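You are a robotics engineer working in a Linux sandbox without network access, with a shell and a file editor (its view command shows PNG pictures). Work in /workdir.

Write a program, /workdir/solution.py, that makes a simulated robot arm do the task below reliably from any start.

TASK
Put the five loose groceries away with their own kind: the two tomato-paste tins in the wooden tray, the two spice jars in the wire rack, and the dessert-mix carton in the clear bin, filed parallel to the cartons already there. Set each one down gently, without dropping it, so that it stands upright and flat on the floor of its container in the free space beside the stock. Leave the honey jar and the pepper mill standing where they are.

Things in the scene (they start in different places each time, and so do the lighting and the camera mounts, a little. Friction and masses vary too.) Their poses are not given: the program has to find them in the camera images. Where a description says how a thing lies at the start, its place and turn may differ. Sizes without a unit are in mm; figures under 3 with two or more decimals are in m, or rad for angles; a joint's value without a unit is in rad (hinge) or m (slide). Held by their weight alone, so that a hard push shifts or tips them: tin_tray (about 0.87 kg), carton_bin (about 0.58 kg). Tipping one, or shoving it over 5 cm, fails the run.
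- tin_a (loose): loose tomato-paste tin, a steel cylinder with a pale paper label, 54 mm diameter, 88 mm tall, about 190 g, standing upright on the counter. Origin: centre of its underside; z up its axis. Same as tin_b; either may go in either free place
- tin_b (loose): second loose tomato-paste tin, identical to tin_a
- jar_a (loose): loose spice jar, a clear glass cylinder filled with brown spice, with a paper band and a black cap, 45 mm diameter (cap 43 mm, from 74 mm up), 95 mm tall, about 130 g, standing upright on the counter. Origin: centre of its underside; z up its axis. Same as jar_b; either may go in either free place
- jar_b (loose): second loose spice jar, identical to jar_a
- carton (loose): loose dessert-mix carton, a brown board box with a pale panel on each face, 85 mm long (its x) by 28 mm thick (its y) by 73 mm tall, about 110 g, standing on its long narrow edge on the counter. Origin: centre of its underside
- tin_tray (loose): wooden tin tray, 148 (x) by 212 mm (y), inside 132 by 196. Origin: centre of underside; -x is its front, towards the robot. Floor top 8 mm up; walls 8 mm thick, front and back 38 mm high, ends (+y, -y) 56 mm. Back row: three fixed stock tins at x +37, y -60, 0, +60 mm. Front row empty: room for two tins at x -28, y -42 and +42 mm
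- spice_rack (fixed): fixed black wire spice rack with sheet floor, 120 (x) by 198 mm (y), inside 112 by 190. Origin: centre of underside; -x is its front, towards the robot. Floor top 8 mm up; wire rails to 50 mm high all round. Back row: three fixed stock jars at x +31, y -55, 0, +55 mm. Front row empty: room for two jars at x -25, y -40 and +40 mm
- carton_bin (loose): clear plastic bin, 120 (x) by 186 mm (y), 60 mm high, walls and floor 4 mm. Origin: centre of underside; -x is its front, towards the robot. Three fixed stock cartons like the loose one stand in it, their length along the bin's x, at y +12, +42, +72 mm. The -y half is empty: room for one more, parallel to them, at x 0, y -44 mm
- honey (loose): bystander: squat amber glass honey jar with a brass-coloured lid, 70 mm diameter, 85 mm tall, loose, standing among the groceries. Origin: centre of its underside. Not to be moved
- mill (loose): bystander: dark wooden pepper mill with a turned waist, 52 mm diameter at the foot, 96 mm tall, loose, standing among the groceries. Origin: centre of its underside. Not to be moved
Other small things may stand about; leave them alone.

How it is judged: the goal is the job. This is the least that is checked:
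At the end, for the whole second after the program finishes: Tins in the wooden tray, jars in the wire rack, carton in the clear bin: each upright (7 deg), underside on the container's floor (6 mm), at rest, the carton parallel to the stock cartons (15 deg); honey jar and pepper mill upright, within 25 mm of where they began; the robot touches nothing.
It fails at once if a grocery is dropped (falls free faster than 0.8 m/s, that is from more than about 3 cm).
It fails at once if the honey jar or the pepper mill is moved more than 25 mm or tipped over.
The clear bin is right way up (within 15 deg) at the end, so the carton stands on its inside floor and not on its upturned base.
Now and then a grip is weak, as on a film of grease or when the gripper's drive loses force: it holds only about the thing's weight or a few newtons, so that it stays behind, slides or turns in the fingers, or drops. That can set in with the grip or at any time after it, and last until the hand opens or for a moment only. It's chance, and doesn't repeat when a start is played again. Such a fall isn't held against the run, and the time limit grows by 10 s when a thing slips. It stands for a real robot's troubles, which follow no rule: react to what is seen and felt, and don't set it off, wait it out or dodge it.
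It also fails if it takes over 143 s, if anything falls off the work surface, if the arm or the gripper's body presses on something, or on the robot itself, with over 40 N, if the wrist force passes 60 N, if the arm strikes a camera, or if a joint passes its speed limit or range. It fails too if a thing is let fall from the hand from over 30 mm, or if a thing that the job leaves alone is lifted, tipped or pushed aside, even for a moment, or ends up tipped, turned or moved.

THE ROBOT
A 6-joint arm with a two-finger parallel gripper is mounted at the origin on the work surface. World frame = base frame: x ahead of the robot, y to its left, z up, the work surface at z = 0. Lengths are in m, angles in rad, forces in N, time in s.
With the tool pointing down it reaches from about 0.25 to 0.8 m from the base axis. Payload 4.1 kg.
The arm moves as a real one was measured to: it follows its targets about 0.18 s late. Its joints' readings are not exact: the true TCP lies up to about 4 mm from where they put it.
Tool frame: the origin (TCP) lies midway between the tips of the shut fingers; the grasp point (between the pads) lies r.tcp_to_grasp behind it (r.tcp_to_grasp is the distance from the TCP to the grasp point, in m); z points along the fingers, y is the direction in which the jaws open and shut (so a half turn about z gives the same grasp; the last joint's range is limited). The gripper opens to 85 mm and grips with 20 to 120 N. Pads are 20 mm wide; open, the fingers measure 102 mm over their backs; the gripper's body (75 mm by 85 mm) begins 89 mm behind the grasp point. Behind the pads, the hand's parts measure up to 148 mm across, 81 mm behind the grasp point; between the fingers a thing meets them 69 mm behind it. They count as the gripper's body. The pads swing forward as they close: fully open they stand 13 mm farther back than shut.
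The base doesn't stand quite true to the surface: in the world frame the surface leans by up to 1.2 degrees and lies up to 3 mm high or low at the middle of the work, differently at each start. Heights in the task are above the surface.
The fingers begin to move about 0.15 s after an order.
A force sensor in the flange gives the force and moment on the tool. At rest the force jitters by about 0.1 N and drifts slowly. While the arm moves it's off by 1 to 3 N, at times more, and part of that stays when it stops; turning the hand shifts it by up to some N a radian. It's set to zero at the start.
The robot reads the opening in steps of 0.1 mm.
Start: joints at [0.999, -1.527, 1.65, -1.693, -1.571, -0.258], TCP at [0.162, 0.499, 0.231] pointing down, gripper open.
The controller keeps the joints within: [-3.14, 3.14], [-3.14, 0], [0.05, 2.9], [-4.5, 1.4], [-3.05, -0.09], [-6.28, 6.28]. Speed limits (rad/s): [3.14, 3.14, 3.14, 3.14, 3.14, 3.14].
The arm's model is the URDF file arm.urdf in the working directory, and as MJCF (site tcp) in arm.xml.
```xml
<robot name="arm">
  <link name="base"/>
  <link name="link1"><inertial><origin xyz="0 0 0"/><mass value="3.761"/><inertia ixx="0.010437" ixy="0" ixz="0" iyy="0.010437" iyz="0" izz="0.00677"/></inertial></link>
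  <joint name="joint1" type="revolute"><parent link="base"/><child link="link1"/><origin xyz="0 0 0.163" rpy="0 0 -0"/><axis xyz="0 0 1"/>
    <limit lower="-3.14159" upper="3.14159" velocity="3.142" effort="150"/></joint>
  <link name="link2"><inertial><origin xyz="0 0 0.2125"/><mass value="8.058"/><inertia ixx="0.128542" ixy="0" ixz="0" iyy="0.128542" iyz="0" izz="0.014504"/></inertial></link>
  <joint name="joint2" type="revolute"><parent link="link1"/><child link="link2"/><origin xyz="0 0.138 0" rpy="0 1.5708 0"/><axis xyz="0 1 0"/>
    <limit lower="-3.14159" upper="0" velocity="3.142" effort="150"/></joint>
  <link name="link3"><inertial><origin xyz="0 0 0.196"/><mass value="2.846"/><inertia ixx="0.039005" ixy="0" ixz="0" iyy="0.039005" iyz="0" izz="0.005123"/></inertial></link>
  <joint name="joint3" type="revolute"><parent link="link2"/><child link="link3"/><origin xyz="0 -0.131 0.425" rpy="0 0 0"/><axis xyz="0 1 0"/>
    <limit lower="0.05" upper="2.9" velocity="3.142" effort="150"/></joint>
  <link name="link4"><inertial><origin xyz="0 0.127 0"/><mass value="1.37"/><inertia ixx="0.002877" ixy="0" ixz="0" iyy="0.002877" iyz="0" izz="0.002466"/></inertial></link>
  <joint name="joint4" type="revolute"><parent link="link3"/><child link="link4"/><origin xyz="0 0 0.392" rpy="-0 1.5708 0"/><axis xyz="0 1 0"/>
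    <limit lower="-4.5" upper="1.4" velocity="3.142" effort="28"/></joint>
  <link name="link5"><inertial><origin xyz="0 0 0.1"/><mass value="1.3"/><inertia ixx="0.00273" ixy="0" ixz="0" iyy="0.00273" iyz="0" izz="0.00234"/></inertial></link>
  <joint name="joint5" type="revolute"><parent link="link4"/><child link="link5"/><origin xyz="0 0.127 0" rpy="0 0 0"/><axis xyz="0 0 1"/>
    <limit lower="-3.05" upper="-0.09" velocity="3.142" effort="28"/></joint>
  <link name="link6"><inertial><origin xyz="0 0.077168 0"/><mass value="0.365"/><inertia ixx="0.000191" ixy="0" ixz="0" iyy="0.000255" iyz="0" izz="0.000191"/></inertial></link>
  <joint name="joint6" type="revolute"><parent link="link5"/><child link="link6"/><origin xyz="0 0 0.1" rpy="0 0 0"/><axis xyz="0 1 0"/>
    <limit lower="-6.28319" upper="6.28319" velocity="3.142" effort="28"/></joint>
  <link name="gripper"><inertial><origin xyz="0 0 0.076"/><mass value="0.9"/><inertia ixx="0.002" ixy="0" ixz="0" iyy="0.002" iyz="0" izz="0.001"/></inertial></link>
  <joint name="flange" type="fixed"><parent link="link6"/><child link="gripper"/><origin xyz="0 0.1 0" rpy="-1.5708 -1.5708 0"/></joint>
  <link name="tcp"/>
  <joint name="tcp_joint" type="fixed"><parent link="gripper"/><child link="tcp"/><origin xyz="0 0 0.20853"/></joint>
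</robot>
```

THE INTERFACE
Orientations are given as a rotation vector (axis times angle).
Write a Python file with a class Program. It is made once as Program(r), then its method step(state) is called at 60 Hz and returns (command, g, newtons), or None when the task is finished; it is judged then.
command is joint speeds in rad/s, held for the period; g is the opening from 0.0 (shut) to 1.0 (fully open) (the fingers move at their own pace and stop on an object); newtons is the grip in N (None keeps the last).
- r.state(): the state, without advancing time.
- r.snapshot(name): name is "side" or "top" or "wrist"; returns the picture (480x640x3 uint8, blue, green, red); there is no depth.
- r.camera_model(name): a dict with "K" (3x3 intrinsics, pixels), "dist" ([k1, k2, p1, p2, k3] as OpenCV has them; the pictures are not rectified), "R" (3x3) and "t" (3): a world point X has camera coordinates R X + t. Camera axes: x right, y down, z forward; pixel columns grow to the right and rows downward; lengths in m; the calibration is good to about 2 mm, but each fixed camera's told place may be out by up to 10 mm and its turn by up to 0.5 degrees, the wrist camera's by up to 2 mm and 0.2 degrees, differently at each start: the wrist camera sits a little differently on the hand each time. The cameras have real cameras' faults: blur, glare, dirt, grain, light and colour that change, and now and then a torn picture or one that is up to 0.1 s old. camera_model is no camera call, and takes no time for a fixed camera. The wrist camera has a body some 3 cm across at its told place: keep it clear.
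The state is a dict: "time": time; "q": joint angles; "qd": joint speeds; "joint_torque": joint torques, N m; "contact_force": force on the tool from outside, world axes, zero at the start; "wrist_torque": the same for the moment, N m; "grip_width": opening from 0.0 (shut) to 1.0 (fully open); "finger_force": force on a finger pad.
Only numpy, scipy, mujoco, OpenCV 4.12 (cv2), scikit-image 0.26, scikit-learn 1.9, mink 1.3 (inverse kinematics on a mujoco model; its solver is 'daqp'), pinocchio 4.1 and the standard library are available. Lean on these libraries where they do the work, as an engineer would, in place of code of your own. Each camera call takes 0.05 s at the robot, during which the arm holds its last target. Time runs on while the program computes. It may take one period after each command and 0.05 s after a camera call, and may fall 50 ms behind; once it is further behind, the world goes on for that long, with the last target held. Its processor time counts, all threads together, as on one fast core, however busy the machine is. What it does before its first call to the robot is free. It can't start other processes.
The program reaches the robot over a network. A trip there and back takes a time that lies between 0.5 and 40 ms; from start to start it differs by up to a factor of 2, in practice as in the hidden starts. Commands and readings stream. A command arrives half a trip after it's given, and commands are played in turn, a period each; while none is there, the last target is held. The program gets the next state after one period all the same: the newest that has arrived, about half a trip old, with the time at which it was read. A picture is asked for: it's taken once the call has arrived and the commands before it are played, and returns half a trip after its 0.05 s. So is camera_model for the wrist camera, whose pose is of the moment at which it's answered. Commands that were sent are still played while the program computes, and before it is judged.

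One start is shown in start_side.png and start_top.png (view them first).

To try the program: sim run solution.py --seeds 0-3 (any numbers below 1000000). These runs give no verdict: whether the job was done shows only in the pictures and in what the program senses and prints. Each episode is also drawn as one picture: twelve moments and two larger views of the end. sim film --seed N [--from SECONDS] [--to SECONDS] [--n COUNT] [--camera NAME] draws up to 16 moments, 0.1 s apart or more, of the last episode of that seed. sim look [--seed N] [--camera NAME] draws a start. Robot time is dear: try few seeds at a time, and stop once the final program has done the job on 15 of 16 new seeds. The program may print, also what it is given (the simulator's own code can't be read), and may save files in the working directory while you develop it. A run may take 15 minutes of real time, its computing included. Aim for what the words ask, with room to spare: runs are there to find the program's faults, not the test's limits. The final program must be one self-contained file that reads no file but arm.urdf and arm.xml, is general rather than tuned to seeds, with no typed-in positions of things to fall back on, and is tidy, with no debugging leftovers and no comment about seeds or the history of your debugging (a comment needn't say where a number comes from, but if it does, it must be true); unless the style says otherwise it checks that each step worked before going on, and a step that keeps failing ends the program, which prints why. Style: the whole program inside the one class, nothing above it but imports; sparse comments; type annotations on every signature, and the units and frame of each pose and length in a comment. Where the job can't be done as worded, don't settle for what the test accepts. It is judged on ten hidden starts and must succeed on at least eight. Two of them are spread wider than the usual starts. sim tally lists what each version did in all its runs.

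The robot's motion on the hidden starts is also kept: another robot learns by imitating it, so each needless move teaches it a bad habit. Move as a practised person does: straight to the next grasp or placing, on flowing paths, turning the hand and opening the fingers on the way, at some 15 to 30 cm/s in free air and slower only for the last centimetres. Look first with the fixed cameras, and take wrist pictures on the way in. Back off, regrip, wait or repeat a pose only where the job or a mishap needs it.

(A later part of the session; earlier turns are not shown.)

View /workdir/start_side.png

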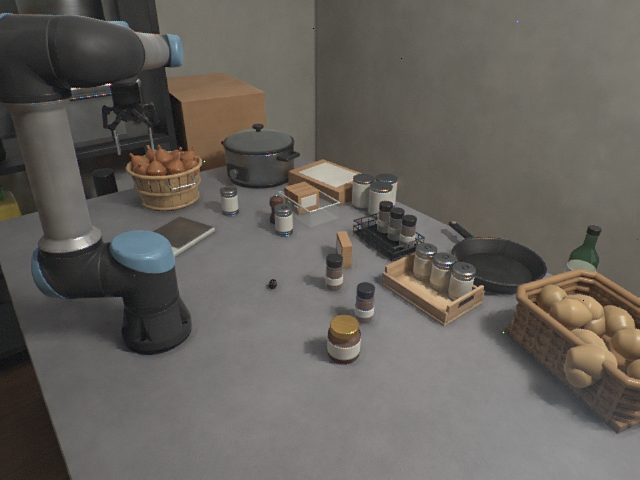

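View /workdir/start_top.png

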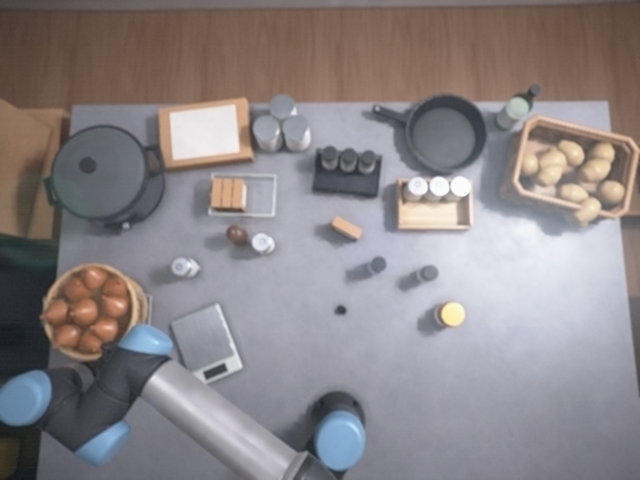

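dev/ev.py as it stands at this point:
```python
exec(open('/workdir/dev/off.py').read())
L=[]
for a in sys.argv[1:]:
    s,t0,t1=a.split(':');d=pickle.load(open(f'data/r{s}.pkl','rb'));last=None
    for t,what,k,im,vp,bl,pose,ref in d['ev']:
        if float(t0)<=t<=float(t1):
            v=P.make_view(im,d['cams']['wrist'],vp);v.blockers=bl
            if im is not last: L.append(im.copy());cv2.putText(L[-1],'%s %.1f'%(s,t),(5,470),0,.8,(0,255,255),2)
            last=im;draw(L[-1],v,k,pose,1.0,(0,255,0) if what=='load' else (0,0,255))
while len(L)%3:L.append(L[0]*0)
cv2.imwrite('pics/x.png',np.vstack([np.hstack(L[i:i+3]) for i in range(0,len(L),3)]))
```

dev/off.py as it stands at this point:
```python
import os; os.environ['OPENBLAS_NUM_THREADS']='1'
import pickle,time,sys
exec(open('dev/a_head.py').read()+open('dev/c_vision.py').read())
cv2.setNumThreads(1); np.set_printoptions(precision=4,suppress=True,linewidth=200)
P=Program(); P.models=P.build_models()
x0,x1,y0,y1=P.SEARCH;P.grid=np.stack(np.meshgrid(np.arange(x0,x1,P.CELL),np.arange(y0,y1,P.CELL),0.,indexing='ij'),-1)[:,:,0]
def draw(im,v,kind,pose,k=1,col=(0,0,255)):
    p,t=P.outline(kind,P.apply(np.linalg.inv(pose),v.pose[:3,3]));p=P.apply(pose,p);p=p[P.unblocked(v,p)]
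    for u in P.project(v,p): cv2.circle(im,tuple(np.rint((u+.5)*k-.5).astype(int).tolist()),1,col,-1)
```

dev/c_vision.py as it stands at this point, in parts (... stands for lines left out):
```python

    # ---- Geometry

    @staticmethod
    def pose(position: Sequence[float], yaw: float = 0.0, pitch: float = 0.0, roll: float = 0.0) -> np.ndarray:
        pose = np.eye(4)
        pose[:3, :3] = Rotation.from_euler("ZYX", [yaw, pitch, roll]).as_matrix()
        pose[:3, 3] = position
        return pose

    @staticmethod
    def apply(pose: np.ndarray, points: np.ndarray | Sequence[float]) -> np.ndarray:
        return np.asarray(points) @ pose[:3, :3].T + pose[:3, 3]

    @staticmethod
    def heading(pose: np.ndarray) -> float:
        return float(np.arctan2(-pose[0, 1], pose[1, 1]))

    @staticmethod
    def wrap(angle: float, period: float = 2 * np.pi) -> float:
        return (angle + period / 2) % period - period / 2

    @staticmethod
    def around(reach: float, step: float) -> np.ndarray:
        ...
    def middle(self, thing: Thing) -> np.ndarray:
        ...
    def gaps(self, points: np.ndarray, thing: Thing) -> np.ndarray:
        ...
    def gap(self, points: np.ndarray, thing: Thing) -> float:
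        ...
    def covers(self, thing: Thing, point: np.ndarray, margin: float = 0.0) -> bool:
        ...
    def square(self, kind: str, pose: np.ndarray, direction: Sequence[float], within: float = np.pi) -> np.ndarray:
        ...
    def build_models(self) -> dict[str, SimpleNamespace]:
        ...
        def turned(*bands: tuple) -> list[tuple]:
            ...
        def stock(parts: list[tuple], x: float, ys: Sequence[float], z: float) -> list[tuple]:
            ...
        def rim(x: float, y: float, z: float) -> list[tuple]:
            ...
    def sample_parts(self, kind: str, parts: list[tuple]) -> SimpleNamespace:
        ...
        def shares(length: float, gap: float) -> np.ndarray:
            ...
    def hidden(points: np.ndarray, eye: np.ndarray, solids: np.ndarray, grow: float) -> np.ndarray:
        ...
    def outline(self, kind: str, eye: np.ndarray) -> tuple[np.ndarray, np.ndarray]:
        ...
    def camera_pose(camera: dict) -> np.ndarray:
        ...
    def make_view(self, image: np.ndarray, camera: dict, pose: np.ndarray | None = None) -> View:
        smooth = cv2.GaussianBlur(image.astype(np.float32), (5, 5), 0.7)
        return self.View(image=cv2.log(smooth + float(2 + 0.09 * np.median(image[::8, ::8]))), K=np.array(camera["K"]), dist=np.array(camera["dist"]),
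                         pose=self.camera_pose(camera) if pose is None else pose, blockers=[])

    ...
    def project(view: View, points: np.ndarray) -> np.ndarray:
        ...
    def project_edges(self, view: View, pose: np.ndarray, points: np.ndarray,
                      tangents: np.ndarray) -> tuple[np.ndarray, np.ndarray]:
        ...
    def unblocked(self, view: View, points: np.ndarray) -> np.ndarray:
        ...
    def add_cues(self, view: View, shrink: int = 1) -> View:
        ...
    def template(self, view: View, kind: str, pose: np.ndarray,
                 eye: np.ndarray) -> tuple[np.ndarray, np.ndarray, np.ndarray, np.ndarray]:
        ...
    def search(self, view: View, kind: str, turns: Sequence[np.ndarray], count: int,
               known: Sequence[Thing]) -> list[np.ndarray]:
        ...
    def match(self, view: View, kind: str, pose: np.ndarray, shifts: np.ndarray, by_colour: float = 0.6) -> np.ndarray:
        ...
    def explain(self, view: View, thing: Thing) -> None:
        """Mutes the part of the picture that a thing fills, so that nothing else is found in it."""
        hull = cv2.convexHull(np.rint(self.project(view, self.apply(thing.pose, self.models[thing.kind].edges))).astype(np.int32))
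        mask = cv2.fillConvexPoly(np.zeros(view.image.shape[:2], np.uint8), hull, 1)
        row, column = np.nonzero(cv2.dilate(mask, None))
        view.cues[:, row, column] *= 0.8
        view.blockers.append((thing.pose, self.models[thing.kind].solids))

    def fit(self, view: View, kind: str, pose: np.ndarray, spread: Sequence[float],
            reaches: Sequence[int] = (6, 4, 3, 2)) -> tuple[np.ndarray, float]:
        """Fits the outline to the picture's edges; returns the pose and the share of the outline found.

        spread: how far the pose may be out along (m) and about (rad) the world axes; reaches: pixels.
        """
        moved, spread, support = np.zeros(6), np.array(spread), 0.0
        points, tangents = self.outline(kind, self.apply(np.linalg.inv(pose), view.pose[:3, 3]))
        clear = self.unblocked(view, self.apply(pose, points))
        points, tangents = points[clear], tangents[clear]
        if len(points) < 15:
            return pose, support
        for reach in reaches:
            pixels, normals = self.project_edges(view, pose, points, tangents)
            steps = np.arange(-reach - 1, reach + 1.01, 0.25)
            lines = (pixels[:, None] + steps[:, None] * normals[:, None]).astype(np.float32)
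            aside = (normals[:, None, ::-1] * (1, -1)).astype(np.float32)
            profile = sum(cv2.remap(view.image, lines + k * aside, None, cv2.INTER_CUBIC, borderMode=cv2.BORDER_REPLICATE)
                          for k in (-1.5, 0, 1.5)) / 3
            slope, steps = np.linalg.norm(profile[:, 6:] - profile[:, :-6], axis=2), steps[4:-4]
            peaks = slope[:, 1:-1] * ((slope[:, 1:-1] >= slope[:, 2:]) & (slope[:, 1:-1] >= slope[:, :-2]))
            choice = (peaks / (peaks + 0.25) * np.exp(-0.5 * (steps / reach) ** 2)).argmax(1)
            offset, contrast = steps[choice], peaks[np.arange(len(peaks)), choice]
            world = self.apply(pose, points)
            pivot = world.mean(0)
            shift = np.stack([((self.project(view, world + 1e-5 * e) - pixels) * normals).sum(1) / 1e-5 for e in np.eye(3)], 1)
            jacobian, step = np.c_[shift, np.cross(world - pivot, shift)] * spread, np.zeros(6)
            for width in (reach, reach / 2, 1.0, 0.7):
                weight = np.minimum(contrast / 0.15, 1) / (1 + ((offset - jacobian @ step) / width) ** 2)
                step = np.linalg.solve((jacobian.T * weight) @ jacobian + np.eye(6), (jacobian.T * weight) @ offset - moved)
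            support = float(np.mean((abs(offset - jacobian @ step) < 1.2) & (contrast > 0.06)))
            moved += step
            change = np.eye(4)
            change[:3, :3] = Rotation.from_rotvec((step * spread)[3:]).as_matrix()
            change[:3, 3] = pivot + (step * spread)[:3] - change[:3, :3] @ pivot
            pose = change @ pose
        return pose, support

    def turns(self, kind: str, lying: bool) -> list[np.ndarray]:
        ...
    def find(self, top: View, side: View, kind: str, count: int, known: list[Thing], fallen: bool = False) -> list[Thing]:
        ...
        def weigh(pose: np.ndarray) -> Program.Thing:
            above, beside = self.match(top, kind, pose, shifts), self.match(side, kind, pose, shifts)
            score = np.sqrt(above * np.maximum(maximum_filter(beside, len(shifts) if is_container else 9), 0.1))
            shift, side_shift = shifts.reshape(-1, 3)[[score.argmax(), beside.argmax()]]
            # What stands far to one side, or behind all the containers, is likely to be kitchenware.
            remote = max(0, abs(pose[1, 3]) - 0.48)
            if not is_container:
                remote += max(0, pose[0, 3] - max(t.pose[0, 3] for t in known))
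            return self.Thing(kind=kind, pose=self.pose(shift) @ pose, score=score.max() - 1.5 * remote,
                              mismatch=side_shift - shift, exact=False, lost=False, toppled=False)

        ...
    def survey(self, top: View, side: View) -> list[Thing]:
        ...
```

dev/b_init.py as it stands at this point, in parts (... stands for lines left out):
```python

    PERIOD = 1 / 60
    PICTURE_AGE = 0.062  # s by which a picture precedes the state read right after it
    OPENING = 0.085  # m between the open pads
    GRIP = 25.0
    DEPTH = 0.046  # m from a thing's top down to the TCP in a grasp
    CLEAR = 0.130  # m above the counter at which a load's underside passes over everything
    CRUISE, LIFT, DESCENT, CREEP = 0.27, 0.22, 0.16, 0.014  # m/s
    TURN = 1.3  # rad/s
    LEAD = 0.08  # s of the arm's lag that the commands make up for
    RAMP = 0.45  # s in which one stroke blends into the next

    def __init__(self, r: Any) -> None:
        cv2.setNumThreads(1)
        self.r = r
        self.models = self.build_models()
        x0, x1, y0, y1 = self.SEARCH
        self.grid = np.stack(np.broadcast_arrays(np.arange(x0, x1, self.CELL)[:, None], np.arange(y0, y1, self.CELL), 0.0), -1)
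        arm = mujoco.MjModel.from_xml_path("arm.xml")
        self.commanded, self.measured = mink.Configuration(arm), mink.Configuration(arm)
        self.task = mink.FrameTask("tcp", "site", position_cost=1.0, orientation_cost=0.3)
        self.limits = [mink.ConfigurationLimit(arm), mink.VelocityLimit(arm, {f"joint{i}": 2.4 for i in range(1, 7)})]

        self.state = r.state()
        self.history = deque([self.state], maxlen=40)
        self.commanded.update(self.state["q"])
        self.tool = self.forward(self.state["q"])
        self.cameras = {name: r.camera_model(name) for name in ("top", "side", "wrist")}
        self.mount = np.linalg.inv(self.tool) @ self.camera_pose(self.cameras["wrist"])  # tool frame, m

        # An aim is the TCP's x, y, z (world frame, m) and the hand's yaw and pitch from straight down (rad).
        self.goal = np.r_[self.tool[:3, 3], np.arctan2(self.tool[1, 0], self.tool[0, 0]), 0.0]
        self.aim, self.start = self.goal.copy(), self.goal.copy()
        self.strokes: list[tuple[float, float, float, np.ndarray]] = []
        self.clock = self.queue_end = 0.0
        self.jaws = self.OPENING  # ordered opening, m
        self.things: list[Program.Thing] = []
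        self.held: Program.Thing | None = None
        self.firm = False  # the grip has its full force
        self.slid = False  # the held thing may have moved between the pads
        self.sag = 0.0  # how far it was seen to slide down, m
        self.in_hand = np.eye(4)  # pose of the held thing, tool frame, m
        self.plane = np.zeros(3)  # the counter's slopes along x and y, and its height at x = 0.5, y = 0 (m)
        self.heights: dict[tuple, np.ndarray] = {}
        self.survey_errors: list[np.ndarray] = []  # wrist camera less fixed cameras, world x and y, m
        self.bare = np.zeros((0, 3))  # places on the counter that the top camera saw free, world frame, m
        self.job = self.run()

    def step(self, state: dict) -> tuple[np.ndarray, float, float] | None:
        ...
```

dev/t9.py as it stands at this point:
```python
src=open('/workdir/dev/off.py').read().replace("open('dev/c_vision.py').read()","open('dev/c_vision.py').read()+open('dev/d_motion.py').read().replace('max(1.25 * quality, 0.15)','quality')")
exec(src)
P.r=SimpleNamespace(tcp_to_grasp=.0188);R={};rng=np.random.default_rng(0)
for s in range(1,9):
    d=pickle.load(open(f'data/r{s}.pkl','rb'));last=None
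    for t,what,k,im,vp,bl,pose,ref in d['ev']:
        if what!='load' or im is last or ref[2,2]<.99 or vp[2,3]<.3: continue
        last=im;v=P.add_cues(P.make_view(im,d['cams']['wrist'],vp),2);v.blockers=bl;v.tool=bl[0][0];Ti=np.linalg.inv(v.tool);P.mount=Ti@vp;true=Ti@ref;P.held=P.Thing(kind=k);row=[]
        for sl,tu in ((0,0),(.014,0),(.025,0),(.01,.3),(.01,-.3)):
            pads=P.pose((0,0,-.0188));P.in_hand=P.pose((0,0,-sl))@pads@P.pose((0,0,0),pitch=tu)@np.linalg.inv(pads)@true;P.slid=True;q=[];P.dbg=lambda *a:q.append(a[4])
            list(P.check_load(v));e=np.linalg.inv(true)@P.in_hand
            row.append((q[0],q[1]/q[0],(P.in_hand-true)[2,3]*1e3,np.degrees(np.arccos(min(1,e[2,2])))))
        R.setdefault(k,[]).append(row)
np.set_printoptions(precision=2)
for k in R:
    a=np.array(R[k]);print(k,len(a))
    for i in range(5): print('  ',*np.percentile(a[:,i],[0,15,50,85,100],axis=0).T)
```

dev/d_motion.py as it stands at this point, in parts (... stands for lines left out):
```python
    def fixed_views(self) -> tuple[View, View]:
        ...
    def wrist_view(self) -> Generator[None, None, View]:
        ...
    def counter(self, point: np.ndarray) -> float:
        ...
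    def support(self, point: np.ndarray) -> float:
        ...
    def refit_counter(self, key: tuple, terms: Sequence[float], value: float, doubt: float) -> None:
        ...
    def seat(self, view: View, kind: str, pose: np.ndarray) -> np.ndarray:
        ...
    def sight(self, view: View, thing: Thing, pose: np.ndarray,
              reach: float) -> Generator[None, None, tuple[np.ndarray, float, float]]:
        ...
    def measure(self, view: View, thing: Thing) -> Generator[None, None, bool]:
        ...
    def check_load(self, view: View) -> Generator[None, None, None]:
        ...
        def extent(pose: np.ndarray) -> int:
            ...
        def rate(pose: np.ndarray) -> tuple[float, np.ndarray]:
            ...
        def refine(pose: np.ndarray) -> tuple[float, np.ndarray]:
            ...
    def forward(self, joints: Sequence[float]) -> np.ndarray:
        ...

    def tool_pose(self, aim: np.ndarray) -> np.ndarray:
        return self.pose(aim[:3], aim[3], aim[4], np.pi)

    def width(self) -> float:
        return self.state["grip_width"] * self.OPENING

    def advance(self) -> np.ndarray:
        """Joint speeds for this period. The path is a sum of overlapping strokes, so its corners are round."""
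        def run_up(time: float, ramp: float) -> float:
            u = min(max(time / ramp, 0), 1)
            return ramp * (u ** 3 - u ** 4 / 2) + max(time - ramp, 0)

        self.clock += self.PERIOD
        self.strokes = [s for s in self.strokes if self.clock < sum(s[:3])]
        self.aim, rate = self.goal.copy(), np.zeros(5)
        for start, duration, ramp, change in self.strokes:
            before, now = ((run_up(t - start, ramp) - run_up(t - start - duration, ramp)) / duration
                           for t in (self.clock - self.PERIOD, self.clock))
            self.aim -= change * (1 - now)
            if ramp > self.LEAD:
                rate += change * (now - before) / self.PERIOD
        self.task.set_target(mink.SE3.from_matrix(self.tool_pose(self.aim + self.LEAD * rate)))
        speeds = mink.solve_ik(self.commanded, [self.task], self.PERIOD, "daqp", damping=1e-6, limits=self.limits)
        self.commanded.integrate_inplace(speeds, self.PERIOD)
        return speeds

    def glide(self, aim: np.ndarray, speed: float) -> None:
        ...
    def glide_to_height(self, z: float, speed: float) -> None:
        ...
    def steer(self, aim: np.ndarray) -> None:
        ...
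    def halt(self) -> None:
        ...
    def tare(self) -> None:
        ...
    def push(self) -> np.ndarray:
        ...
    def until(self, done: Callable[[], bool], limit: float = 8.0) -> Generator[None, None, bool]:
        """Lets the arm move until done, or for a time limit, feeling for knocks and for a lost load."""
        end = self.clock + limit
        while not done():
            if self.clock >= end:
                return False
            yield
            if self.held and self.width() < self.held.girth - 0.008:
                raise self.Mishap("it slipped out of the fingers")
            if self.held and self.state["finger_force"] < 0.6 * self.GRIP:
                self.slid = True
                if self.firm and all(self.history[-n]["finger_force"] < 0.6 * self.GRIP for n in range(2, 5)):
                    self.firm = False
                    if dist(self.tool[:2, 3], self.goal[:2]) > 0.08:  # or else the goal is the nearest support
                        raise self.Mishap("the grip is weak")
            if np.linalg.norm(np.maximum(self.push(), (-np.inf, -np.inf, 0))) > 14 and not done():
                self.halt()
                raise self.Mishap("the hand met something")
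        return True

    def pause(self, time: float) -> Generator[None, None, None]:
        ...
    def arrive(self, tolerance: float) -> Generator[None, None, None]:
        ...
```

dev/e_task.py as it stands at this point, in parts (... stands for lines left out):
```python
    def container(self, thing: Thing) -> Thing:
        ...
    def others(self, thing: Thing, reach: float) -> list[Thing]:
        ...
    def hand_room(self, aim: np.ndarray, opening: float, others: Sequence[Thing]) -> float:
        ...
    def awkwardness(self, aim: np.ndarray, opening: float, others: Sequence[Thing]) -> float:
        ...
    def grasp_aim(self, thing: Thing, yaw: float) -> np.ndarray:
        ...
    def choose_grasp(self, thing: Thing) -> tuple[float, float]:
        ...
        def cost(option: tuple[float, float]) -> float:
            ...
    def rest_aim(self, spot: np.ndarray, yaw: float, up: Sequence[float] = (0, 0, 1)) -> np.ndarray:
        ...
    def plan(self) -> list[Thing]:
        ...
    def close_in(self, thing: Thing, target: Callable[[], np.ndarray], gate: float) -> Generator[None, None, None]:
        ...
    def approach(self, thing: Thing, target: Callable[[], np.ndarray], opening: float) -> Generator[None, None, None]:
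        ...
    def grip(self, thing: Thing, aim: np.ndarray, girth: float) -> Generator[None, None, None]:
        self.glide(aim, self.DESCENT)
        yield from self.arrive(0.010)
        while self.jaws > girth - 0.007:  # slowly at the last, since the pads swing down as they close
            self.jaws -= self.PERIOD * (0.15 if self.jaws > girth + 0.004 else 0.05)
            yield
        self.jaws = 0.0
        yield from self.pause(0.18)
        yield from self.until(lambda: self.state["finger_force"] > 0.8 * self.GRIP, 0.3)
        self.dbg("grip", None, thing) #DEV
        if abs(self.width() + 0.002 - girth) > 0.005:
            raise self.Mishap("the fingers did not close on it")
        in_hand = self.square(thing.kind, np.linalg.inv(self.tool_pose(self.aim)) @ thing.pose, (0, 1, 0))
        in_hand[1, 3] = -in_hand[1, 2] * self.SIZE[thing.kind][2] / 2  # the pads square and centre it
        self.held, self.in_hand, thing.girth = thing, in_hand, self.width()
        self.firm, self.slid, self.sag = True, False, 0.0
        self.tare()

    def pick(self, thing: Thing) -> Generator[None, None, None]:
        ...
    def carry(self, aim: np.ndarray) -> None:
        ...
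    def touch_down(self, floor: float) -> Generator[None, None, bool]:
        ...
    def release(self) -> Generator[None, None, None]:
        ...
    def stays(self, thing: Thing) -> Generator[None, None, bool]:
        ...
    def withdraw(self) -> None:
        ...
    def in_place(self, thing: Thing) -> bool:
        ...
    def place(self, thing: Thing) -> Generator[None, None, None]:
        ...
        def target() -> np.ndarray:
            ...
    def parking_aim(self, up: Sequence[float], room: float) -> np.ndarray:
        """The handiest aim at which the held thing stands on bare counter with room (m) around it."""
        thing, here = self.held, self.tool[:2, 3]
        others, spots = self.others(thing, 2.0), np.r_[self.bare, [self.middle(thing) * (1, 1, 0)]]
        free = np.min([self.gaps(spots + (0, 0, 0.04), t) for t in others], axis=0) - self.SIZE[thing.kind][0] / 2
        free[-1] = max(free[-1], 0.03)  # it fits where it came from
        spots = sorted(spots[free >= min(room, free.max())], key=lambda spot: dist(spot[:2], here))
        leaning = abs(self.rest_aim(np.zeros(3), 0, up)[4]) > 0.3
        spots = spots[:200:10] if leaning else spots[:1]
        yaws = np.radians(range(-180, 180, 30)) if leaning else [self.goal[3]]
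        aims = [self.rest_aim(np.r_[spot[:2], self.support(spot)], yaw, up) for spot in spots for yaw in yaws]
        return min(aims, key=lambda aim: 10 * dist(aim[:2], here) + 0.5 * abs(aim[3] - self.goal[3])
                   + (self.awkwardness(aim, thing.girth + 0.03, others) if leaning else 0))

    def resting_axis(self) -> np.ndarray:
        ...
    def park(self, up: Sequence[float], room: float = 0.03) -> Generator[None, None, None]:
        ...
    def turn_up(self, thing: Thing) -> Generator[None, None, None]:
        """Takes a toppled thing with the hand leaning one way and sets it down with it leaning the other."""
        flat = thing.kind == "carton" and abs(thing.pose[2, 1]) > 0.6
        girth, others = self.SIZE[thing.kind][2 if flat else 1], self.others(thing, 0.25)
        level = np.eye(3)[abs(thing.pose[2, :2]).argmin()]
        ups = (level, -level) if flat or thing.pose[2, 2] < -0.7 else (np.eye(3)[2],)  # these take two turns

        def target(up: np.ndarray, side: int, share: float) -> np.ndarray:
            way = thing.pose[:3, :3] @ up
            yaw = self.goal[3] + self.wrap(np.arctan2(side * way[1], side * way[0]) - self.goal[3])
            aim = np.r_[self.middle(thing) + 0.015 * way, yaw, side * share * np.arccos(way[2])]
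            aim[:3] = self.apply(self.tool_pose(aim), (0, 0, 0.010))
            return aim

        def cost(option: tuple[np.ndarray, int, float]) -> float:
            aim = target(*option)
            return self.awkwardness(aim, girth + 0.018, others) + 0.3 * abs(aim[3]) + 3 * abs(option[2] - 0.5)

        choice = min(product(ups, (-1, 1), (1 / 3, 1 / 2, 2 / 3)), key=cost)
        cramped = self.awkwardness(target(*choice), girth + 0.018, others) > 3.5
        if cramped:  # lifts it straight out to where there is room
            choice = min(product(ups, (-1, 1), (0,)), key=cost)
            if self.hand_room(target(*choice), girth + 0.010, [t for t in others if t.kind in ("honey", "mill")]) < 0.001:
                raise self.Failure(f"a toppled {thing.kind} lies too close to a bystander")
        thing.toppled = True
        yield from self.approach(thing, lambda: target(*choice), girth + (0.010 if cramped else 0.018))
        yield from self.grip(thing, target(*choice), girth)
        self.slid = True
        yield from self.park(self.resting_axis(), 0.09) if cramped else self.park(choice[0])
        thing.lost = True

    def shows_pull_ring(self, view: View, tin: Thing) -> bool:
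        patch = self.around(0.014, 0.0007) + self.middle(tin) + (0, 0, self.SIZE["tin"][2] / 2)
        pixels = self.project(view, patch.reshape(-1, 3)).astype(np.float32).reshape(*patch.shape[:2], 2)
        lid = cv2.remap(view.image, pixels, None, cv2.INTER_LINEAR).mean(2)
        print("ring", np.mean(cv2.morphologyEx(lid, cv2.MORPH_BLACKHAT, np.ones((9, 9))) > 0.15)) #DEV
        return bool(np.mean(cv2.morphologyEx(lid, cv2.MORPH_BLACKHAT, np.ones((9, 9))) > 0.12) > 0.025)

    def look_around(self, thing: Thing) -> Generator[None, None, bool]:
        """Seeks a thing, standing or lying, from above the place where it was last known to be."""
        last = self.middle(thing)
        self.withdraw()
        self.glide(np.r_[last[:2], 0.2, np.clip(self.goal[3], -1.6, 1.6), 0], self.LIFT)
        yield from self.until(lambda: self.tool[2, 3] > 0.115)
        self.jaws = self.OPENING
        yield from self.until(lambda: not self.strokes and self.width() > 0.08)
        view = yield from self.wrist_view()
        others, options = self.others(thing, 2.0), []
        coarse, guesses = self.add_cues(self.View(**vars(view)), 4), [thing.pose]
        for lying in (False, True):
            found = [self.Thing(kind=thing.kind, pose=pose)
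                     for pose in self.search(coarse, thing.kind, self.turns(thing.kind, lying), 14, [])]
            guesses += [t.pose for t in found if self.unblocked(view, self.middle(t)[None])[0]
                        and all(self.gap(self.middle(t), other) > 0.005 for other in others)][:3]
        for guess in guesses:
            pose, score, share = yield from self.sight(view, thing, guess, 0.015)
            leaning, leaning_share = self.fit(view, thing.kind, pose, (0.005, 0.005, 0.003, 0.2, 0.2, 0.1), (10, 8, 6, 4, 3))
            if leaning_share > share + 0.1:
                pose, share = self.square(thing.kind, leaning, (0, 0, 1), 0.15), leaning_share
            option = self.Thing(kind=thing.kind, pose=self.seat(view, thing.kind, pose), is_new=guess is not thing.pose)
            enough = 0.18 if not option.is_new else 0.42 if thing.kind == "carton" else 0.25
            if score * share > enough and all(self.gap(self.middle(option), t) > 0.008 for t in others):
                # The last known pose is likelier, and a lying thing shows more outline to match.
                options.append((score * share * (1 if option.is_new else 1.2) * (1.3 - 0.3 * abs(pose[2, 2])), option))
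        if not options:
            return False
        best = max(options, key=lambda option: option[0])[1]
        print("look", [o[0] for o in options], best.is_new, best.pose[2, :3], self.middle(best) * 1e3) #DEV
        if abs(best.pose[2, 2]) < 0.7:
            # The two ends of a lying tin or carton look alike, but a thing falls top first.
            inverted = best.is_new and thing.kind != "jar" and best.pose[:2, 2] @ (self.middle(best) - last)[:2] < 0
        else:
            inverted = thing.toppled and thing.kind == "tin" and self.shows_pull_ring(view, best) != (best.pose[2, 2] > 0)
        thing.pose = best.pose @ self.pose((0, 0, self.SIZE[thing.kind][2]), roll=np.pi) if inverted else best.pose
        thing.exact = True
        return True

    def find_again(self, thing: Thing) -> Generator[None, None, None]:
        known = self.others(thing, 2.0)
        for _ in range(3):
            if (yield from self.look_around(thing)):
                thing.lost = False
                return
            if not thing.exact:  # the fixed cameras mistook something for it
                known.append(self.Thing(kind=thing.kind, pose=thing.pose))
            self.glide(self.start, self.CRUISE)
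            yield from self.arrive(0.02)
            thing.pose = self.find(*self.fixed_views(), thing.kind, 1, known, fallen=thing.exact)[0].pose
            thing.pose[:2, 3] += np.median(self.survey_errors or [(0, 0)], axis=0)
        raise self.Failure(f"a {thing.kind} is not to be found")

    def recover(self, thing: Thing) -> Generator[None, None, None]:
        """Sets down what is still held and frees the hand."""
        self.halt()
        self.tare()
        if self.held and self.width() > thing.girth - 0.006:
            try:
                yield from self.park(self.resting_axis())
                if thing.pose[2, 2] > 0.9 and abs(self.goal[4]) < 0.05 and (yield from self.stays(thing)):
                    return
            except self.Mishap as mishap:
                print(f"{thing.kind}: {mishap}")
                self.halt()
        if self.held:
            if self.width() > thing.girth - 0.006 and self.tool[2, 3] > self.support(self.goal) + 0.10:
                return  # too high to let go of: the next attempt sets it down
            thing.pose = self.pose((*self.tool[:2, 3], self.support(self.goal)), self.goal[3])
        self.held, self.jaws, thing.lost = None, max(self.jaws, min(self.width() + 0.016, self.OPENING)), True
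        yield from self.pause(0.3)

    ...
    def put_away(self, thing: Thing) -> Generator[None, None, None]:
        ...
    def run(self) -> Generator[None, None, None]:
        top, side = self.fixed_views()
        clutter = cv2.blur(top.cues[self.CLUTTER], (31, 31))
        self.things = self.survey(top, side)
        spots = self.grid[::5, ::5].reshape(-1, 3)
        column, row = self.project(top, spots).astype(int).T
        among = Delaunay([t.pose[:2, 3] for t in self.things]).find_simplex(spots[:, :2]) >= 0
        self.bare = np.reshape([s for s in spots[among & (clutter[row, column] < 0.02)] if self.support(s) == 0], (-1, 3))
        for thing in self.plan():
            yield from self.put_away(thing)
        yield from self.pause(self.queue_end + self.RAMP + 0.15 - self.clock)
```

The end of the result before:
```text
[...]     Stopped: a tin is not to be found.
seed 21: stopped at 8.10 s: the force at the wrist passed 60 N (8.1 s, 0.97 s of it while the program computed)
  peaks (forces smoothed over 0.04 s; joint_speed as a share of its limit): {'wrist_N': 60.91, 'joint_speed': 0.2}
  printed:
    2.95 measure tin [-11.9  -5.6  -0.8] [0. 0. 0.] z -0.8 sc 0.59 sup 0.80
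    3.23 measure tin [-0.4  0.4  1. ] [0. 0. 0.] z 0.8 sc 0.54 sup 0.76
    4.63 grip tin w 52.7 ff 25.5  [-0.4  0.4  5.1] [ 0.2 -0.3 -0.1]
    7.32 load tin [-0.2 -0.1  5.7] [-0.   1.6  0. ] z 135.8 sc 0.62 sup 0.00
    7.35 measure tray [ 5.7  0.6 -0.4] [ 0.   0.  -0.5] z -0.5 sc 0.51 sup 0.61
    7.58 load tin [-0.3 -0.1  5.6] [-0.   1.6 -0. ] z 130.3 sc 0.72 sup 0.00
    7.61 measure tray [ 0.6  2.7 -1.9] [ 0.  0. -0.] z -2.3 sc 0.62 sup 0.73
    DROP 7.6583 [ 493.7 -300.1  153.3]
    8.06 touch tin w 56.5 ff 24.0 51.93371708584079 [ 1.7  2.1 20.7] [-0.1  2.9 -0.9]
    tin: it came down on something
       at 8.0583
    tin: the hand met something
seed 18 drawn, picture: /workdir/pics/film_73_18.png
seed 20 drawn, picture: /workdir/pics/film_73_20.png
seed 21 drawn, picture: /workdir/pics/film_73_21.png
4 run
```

```bash
cd /workdir; cat > dev/t13.py <<'E'
exec(open('/workdir/dev/off.py').read())
import glob
for f in sorted(glob.glob('data/r*.pkl')):
    d=pickle.load(open(f,'rb'));L=d['log'];run=[]
    for l in L+[None]:
        if l and l[4] and l[0]['finger_force']<15: run.append(l[0])
        elif run:
            ff=[s['finger_force'] for s in run];print(f,'%.2f n %d min %.2f med %.2f'%(run[0]['time'],len(run),min(ff),np.median(ff)), np.round(ff[:12],1));run=[]
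d=pickle.load(open('data/r20.pkl','rb'));T=[P.Thing(**t) for t in d['things']]
for t in T:print(t.kind,t.exact,t.pose[:3,3])
known=[t for t in T if t.kind!='tin' or not t.exact]
top,side=[P.add_cues(P.make_view(*r)) for r in d['raw'][2:4]]
sh=P.around(.021,.003)
for ly in (0,1):
  for p in P.search(top,'tin',P.turns('tin',ly),8,known):
    a,b=P.match(top,'tin',p,sh),P.match(side,'tin',p,sh);print(ly,P.apply(p,(0,0,.044)),'%.2f %.2f'%(a.max(),b.max()))
e=min(d['ev'],key=lambda e:abs(e[0]-9))
cv2.imwrite('pics/x.png',np.hstack([d['raw'][2][0],d['raw'][3][0],e[3]]))
E
python3 dev/t13.py
```

View /workdir/pics/x.png

```text
data/r12.pkl 31.63 n 3 min 8.38 med 8.89 [9.2 8.9 8.4]
data/r13.pkl 67.78 n 3 min 11.03 med 11.49 [11.8 11.5 11. ]
data/r13.pkl 74.89 n 46 min 3.76 med 3.85 [8.6 4.1 4.1 4.1 4.  4.  3.9 3.9 3.9 3.8 3.9 3.9]
data/r15.pkl 58.87 n 83 min 5.00 med 5.00 [5. 5. 5. 5. 5. 5. 5. 5. 5. 5. 5. 5.]
data/r15.pkl 65.20 n 123 min 5.00 med 5.00 [5. 5. 5. 5. 5. 5. 5. 5. 5. 5. 5. 5.]
data/r15.pkl 75.47 n 96 min 5.00 med 5.00 [5. 5. 5. 5. 5. 5. 5. 5. 5. 5. 5. 5.]
data/r16.pkl 93.12 n 102 min 5.00 med 5.00 [5. 5. 5. 5. 5. 5. 5. 5. 5. 5. 5. 5.]
data/r16.pkl 102.72 n 100 min 5.00 med 5.00 [5. 5. 5. 5. 5. 5. 5. 5. 5. 5. 5. 5.]
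data/r16.pkl 113.58 n 100 min 5.00 med 5.00 [5. 5. 5. 5. 5. 5. 5. 5. 5. 5. 5. 5.]
data/r17.pkl 6.78 n 5 min 14.42 med 14.71 [14.8 14.7 14.7 14.7 14.4]
data/r17.pkl 17.77 n 2 min 8.52 med 8.59 [8.7 8.5]
data/r17.pkl 22.54 n 107 min 5.00 med 5.00 [5. 5. 5. 5. 5. 5. 5. 5. 5. 5. 5. 5.]
data/r17.pkl 33.64 n 120 min 5.00 med 5.00 [5. 5. 5. 5. 5. 5. 5. 5. 5. 5. 5. 5.]
data/r19.pkl 5.58 n 19 min 0.00 med 0.00 [0.  0.  0.  0.  0.1 0.  0.  0.  0.  0.  0.  0. ]
data/r20.pkl 7.42 n 19 min 0.00 med 0.00 [0. 0. 0. 0. 0. 0. 0. 0. 0. 0. 0. 0.]
data/r4.pkl 10.89 n 46 min 5.73 med 7.75 [8.7 6.1 6.1 6.1 6.1 6.  5.9 5.8 5.8 5.7 5.8 6.5]
data/r7.pkl 31.82 n 47 min 3.59 med 3.64 [8.1 4.2 4.2 4.2 4.1 4.1 4.  3.9 3.9 3.9 3.9 4. ]
data/r8.pkl 33.58 n 45 min 6.22 med 8.56 [6.6 6.6 6.5 6.5 6.5 6.4 6.3 6.3 6.2 6.8 7.2 7.7]
tray False [ 0.597  -0.3323 -0.    ]
rack False [ 0.6637 -0.0418  0.    ]
bin False [0.6385 0.2642 0.0001]
honey False [0.4657 0.1496 0.0001]
mill False [0.3224 0.036  0.0001]
carton False [ 0.4175 -0.1736  0.    ]
tin True [0.1932 0.3235 0.    ]
tin False [ 0.4619 -0.4239 -0.0001]
jar False [ 0.4296 -0.0175  0.0001]
jar False [0.5227 0.2153 0.0001]
0 [0.784 0.184 0.044] 0.37 0.45
0 [0.784 0.108 0.044] 0.35 0.17
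0 [0.588 0.544 0.044] 0.24 0.22
0 [0.648 0.516 0.044] 0.22 0.18
0 [0.832 0.104 0.044] 0.47 0.24
0 [ 0.728 -0.212  0.044] 0.21 0.26
0 [0.284 0.336 0.044] 0.27 0.26
0 [0.248 0.416 0.044] 0.24 0.16
1 [ 0.66  -0.184  0.027] 0.40 0.21
1 [0.78  0.448 0.027] 0.30 0.17
1 [ 0.552 -0.084  0.027] 0.38 0.13
1 [0.628 0.116 0.027] 0.34 0.20
1 [0.804 0.188 0.027] 0.38 0.24
1 [0.804 0.116 0.027] 0.38 0.16
1 [ 0.716 -0.428  0.027] 0.32 0.21
1 [ 0.464 -0.1    0.027] 0.35 0.14
```

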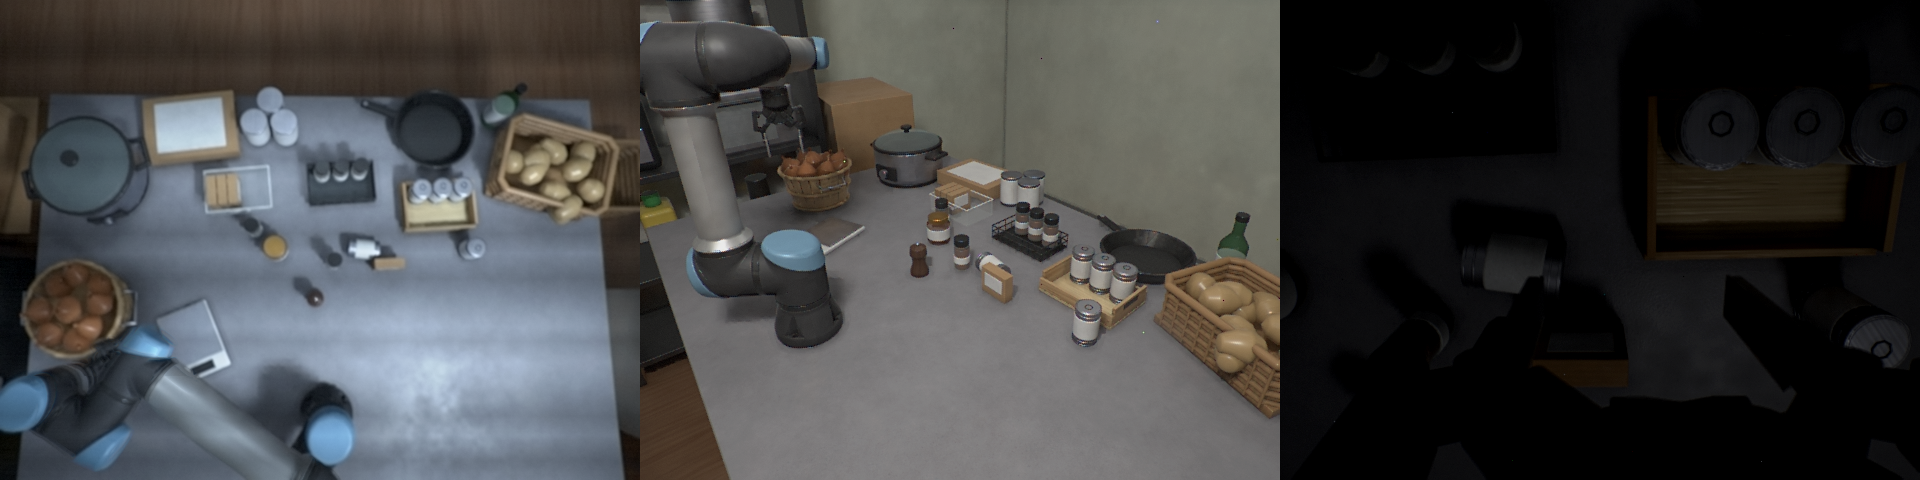

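```bash
cd /workdir; cat > dev/t14.py <<'E'
exec(open('/workdir/dev/off.py').read())
def mv(im,cam,vp,off):
    v=P.make_view(im,cam,vp);sm=cv2.GaussianBlur(im.astype(np.float32),(5,5),.7);v.image=cv2.log(sm+float(max(off,2+.09*np.median(im[::8,::8]))));return v
def ev(d,e,off):
    t,what,k,im,vp,bl,pose,ref=e
    v=P.add_cues(mv(im,d['cams']['wrist'],vp,off),2);v.blockers=bl
    sh=P.around(.006,.0015);sc=P.match(v,k,pose,sh);p,su=P.fit(v,k,P.pose(sh.reshape(-1,3)[sc.argmax()])@pose,(.005,.005,.002,0,0,.02));return sc.max(),su
d=pickle.load(open('data/r20.pkl','rb'))
for e in d['ev'][:18]: print('%.2f'%e[0],np.median(e[3]),*[' %.2f/%.2f'%ev(d,e,o) for o in (0,5,8,12)])
for s in (100,101,102,103,104,105,4,5,6,7,8):
    d=pickle.load(open(f'data/r{s}.pkl','rb'));E=[e for e in d['ev'] if e[1]=='measure']
    print(s,np.median([np.median(e[3]) for e in E]),end=' ')
    for o in (0,5,8,12):
        r=np.array([ev(d,e,o) for e in E]);print(' | %.2f %.2f min %.2f %.2f'%(*r.mean(0),*r.min(0)),end='')
    print()
d=pickle.load(open('data/r20.pkl','rb'));a,b=[P.make_view(*d['raw'][i]) for i in (0,2)]
c=b.image-a.image;c=cv2.blur(abs(c-cv2.blur(c,(41,41))).max(2),(15,15));cv2.imwrite('pics/x.png',np.clip(c/.2,0,1)*255);print(np.percentile(c,[50,90,99]))
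E
python3 dev/t14.py
```

View /workdir/pics/x.png

```text
2.67 0.0  0.69/0.73  0.69/0.75  0.69/0.70  0.69/0.70
2.91 0.0  0.89/0.90  0.87/0.90  0.86/0.90  0.85/0.91
8.82 0.0  0.31/0.58  0.33/0.52  0.34/0.44  0.34/0.42
8.85 0.0  0.25/0.47  0.25/0.44  0.25/0.36  0.25/0.36
8.88 0.0  0.40/0.38  0.41/0.42  0.41/0.40  0.41/0.43
8.92 0.0  0.25/0.40  0.25/0.36  0.25/0.29  0.25/0.23
8.95 0.0  0.26/0.26  0.27/0.24  0.27/0.20  0.28/0.18
8.98 0.0  0.49/0.40  0.49/0.39  0.49/0.38  0.49/0.38
9.02 0.0  0.43/0.71  0.46/0.69  0.48/0.68  0.49/0.66
10.07 2.0  0.27/0.47  0.28/0.39  0.28/0.31  0.28/0.26
10.43 3.0  0.27/0.50  0.27/0.47  0.27/0.45  0.26/0.31
13.74 3.0  0.31/0.49  0.32/0.41  0.33/0.34  0.33/0.28
13.78 3.0  0.32/0.43  0.40/0.43  0.40/0.45  0.40/0.37
13.81 3.0  0.16/0.15  0.16/0.08  0.16/0.06  0.16/0.03
13.84 3.0  0.21/0.46  0.21/0.37  0.22/0.36  0.22/0.28
13.88 3.0  0.35/0.50  0.38/0.49  0.39/0.47  0.40/0.45
13.91 3.0  0.42/0.38  0.43/0.40  0.42/0.37  0.42/0.38
13.94 3.0  0.22/0.46  0.23/0.44  0.24/0.43  0.25/0.39
100 86.5  | 0.71 0.79 min 0.31 0.58 | 0.71 0.79 min 0.31 0.58 | 0.71 0.79 min 0.31 0.58 | 0.71 0.79 min 0.31 0.58
101 78.0  | 0.73 0.75 min 0.32 0.47 | 0.73 0.75 min 0.32 0.47 | 0.73 0.75 min 0.32 0.47 | 0.73 0.75 min 0.32 0.47
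102 33.0  | 0.69 0.79 min 0.32 0.57 | 0.69 0.79 min 0.32 0.57 | 0.70 0.78 min 0.32 0.57 | 0.71 0.78 min 0.33 0.57
103 117.0  | 0.69 0.77 min 0.28 0.64 | 0.69 0.77 min 0.28 0.64 | 0.69 0.77 min 0.28 0.64 | 0.69 0.78 min 0.28 0.64
104 53.0  | 0.73 0.76 min 0.46 0.61 | 0.73 0.76 min 0.46 0.61 | 0.73 0.76 min 0.46 0.63 | 0.74 0.77 min 0.46 0.65
105 138.5  | 0.73 0.80 min 0.40 0.63 | 0.73 0.80 min 0.40 0.63 | 0.73 0.80 min 0.40 0.63 | 0.73 0.80 min 0.40 0.63
4 113.0  | 0.66 0.79 min 0.24 0.50 | 0.66 0.79 min 0.24 0.50 | 0.66 0.79 min 0.24 0.50 | 0.66 0.78 min 0.24 0.50
5 3.0  | 0.57 0.69 min 0.21 0.48 | 0.60 0.69 min 0.20 0.47 | 0.60 0.69 min 0.19 0.47 | 0.59 0.67 min 0.18 0.42
6 116.0  | 0.64 0.75 min 0.41 0.61 | 0.64 0.75 min 0.41 0.61 | 0.64 0.75 min 0.41 0.61 | 0.64 0.75 min 0.41 0.61
7 65.0  | 0.70 0.76 min 0.32 0.59 | 0.70 0.76 min 0.32 0.59 | 0.70 0.75 min 0.32 0.59 | 0.71 0.75 min 0.32 0.60
8 94.0  | 0.74 0.83 min 0.35 0.65 | 0.74 0.83 min 0.35 0.65 | 0.74 0.83 min 0.35 0.65 | 0.74 0.83 min 0.35 0.64
[0.0547 0.1066 0.2873]
[ WARN:0@41.532] global loadsave.cpp:1063 imwrite_ Unsupported depth image for selected encoder is fallbacked to CV_8U.
```

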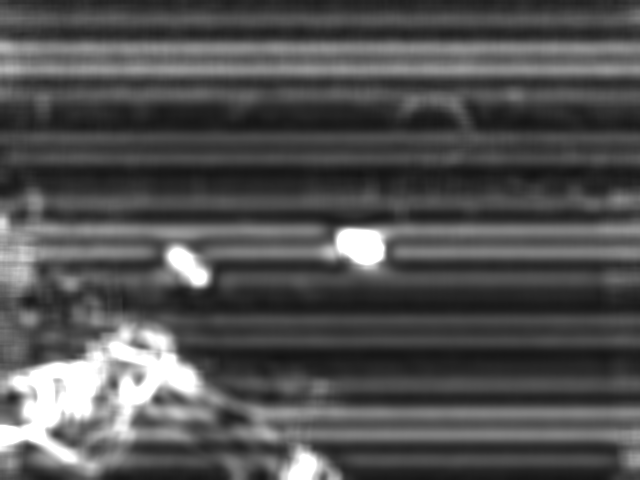

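```bash
cd /workdir; cat dev/ed.py; cp -r dev dev_bak; cat > /tmp/p.py <<'E'
exec(open('/workdir/dev/ed.py').read())
ed('c_vision.py',
'''        return self.View(image=cv2.log(smooth + float(2 + 0.09 * np.median(image[::8, ::8]))), K=np.array(camera["K"]), dist=np.array(camera["dist"]),
''','''        floor = max(7.0, 2 + 0.09 * float(np.median(image[::8, ::8])))  # grey levels; tames the grain in the dark
        return self.View(image=cv2.log(smooth + floor), K=np.array(camera["K"]), dist=np.array(camera["dist"]),
''',
'''    def fit(self, view''','''    @staticmethod
    def keep_changes(view: View, before: View) -> None:
        """Mutes what looks as it did before. Row medians take out the flicker of the lamps."""
        change = (view.image - before.image).mean(2)
        change -= np.median(change[:, ::4], axis=1, keepdims=True)
        view.cues *= np.clip(cv2.dilate(cv2.blur(abs(change), (11, 11)), np.ones((15, 15))) / 0.15, 0.3, 1)

    def fit(self, view''',
'''np.maximum(maximum_filter(beside, len(shifts) if is_container else 9), 0.1))''',
'''np.maximum(beside_near, 0.25 if fallen else 0.1))  # the side view may be blocked''',
'''            score = np.sqrt(above''','''            beside_near = maximum_filter(beside, len(shifts) if is_container else 9)
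            score = np.sqrt(above''',
'toppled=False','fallen=False')
ed('a_head.py','toppled;','fallen;')
ed('b_init.py','''        self.job =''','''        self.first_view: Program.View | None = None
        self.job =''','''CRUISE, LIFT, DESCENT, CREEP = 0.27, 0.22, 0.16, 0.014''','''CRUISE, LIFT, DESCENT, WARY, CREEP = 0.27, 0.22, 0.16, 0.03, 0.014''')
ed('d_motion.py',
'''            if self.held and self.width() < self.held.girth - 0.008:
                raise self.Mishap("it slipped out of the fingers")
''','''            if self.held and not self.holding():
                raise self.Mishap("it slipped out of the fingers")
''',
'''    def advance(''','''    def holding(self) -> bool:
        pressed = any(self.history[-n]["finger_force"] > 0.3 for n in (1, 2, 3))
        return pressed and self.width() > self.held.girth - 0.007

    def advance(''')
ed('e_task.py',
'''        self.glide(aim, self.DESCENT)
        yield from self.arrive(0.010)
''','''        if thing.fallen and self.hand_room(aim, self.jaws, self.others(thing, 0.15)) < 0.03:
            self.glide(aim, self.WARY)  # its fall may have shifted its neighbours
            yield from self.until(lambda: self.clock > self.queue_end or self.push()[2] > 6)
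            if self.clock <= self.queue_end:
                raise self.Mishap("the fingers came down on something")
        else:
            self.glide(aim, self.DESCENT)
        yield from self.arrive(0.010)
''',
'''        free[-1] = max(free[-1], 0.03)  # it fits where it came from
        spots = sorted(spots[free >= min(room, free.max())], key=lambda spot: dist(spot[:2], here))
''','''        free[-1] = 0.03  # it fits where it came from
        wanted = self.bare[:, :2].mean(0) if room > 0.03 and len(self.bare) else here
        spots = sorted(spots[free >= min(room, free.max())], key=lambda spot: dist(spot[:2], wanted))
''',
'''        cramped = self.awkwardness(target(*choice), girth + 0.018, others) > 3.5
''','''        cramped = self.awkwardness(target(*choice), girth + 0.018, others) > 3.5
''',
'''        thing.toppled = True
''','''        thing.fallen = True
''',
('''    def shows_pull_ring(''','''    def look_around('''),
'''    def top_is_up(self, view: View, thing: Thing) -> bool:
        """Whether a standing tin shows its pull ring, or a standing jar its black cap."""
        patch = self.around(0.014, 0.0007) + self.middle(thing) + (0, 0, self.SIZE[thing.kind][2] / 2)
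        pixels = self.project(view, patch.reshape(-1, 3)).astype(np.float32).reshape(*patch.shape[:2], 2)
        lid = cv2.remap(view.image, pixels, None, cv2.INTER_LINEAR)
        if thing.kind == "jar":
            warmth, usual = (np.median(image[..., 2] - image[..., 0]) for image in (lid, view.image[::8, ::8]))
            print("cap", warmth, usual, np.median(lid), np.median(view.image)) #DEV
            return bool(warmth - usual < 0.2)
        return bool(np.mean(cv2.morphologyEx(lid.mean(2), cv2.MORPH_BLACKHAT, np.ones((9, 9))) > 0.12) > 0.025)

''',
'''        coarse, guesses = self.add_cues(self.View(**vars(view)), 4), [thing.pose]
''','''        coarse = self.add_cues(self.View(**vars(view)), 4)
        guesses = [thing.pose] if last[2] < self.support(last) + 0.06 else []
''',
'''            if score * share > enough and''','''            score = max(score, self.match(view, thing.kind, pose, self.around(0.003, 0.0015)).max())
            if score * share > enough and''',
'''thing.toppled and thing.kind == "tin" and self.shows_pull_ring(view, best)''','''thing.fallen and thing.kind != "carton" and self.top_is_up(view, best)''',
'''        thing.exact = True
        return True
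''','''        thing.exact = True
        for other in self.others(thing, 0.1):
            yield from self.measure(view, other)
        return True
''',
('''        for _ in range(3):
            if (yield from self.look_around''','''            thing.pose[:2, 3] += np.median'''),
'''        for attempt in range(3):
            if (yield from self.look_around(thing)):
                thing.lost = False
                return
            if attempt or not thing.exact:  # the fixed cameras mistook something for it
                known.append(self.Thing(kind=thing.kind, pose=self.pose(self.middle(thing) * (1, 1, 0))))
            self.glide(self.start, self.CRUISE)
            yield from self.arrive(0.003)
            top, side = self.fixed_views()
            if thing.exact:
                self.keep_changes(top, self.first_view)
            thing.pose = self.find(top, side, thing.kind, 1, known, fallen=thing.exact)[0].pose
''',
'''        if self.held and self.width() > thing.girth - 0.006:
            try''','''        if self.held and self.holding():
            try''',
'''            if self.width() > thing.girth - 0.006 and self.tool''','''            if self.holding() and self.tool''',
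'''            thing.pose = self.pose((*self.tool[:2, 3], self.support(self.goal)), self.goal[3])
''','''            if dist(self.tool[:2, 3], self.middle(thing)[:2]) > 0.02:  # or else it may have stayed behind
                thing.pose = self.tool @ self.in_hand
            thing.fallen = True
''',
'''        self.things = self.survey(top, side)
''','''        self.first_view, self.things = top, self.survey(top, side)
''')
E
python3 /tmp/p.py; grep -n "def look_around" -B3 dev/e_task.py; grep -n "survey_errors or" -B2 dev/e_task.py
cat > dev/t15.py <<'E'
exec(open('/workdir/dev/off.py').read())
for s in (100,101,102,103,104,105,4,5,6,7,8,12,13,15,16,20):
    d=pickle.load(open(f'data/r{s}.pkl','rb'));o=[];q=[]
    for t,what,k,im,vp,bl,pose,ref in d['ev']:
        if what=='measure' and k in('jar','tin') and pose[2,2]>.99 and np.linalg.norm((pose-ref)[:2,3])<.004:
            v=P.make_view(im,d['cams']['wrist'],vp);patch=P.around(.014,.0007)+P.apply(pose,(0,0,P.SIZE[k][2]))
            px=P.project(v,patch.reshape(-1,3)).astype(np.float32).reshape(*patch.shape[:2],2);lid=cv2.remap(v.image,px,None,cv2.INTER_LINEAR)
            a,b=(np.median(i[...,2]-i[...,0]) for i in (lid,v.image[::8,::8]))
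            if k=='jar':o.append('%.2f/%.2f'%(a,a-b))
            else:q.append('%.3f'%np.mean(cv2.morphologyEx(lid.mean(2), cv2.MORPH_BLACKHAT, np.ones((9, 9))) > 0.12))
    print(s,*o[:7],'|',*q[:7])
E
python3 dev/t15.py
```

```text
def ed(f,*pairs):
    f='/workdir/dev/'+f;s=open(f).read()
    for a,b in zip(pairs[::2],pairs[1::2]):
        if isinstance(a,tuple):
            i=s.index(a[0]);j=s.index(a[1],i);s=s[:i]+b+s[j:]
        else:
            assert a in s,a
            s=s.replace(a,b)
    open(f,'w').write(s)
272-            return bool(warmth - usual < 0.2)
273-        return bool(np.mean(cv2.morphologyEx(lid.mean(2), cv2.MORPH_BLACKHAT, np.ones((9, 9))) > 0.12) > 0.025)
274-
275:    def look_around(self, thing: Thing) -> Generator[None, None, bool]:
330-                self.keep_changes(top, self.first_view)
331-            thing.pose = self.find(top, side, thing.kind, 1, known, fallen=thing.exact)[0].pose
332:            thing.pose[:2, 3] += np.median(self.survey_errors or [(0, 0)], axis=0)
100 -0.02/-0.04 0.02/0.00 -0.04/-0.06 0.02/0.01 | 0.177 0.274 0.126 0.293
101 0.11/0.04 | 0.176 0.328 0.273 0.538
102 0.06/-0.02 -0.14/-0.16 -0.04/-0.11 -0.14/-0.20 | 0.199 0.200 0.183 0.227
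103 -0.06/-0.08 -0.00/-0.02 0.00/-0.02 0.00/-0.01 | 0.155 0.167 0.175 0.261
104 0.05/0.03 0.06/0.05 0.06/0.05 | 0.175 0.388 0.193 0.227
105 0.01/0.01 0.02/0.02 0.01/0.01 0.02/0.01 | 0.171 0.172
4 0.05/0.05 0.05/0.06 | 0.192 0.187 0.175 0.176
5 0.00/-0.11 0.00/-0.06 0.00/-0.08 0.17/0.16 | 0.249 0.260 0.331 0.253 0.299
6 -0.05/-0.04 -0.06/-0.04 -0.02/-0.00 -0.08/-0.06 | 0.198 0.186 0.190 0.181 0.208
7 -0.32/-0.09 -0.32/-0.09 -0.34/-0.11 | 0.208 0.196 0.183
8 0.00/0.02 0.02/0.04 0.03/0.04 0.03/0.05 | 0.203 0.151 0.181 0.178
12 0.00/0.00 0.00/0.00 0.00/0.02 0.00/0.01 | 0.224 0.229 0.009 0.009
13 0.03/0.03 0.04/0.04 0.04/0.03 0.04/0.03 0.04/0.03 0.04/0.03 | 0.204 0.187 0.228 0.188 0.174
15 -0.19/-0.06 -0.18/-0.04 -0.18/-0.04 -0.19/-0.06 -0.15/-0.03 -0.20/-0.07 -0.15/-0.03 | 0.123 0.164 0.197 0.200 0.187
16 -0.01/0.00 -0.01/0.00 -0.00/0.01 -0.00/0.01 -0.01/-0.00 -0.02/-0.00 -0.02/-0.00 | 0.194 0.183 0.205 0.223 0.409 0.410
20 | 0.244 0.000
```

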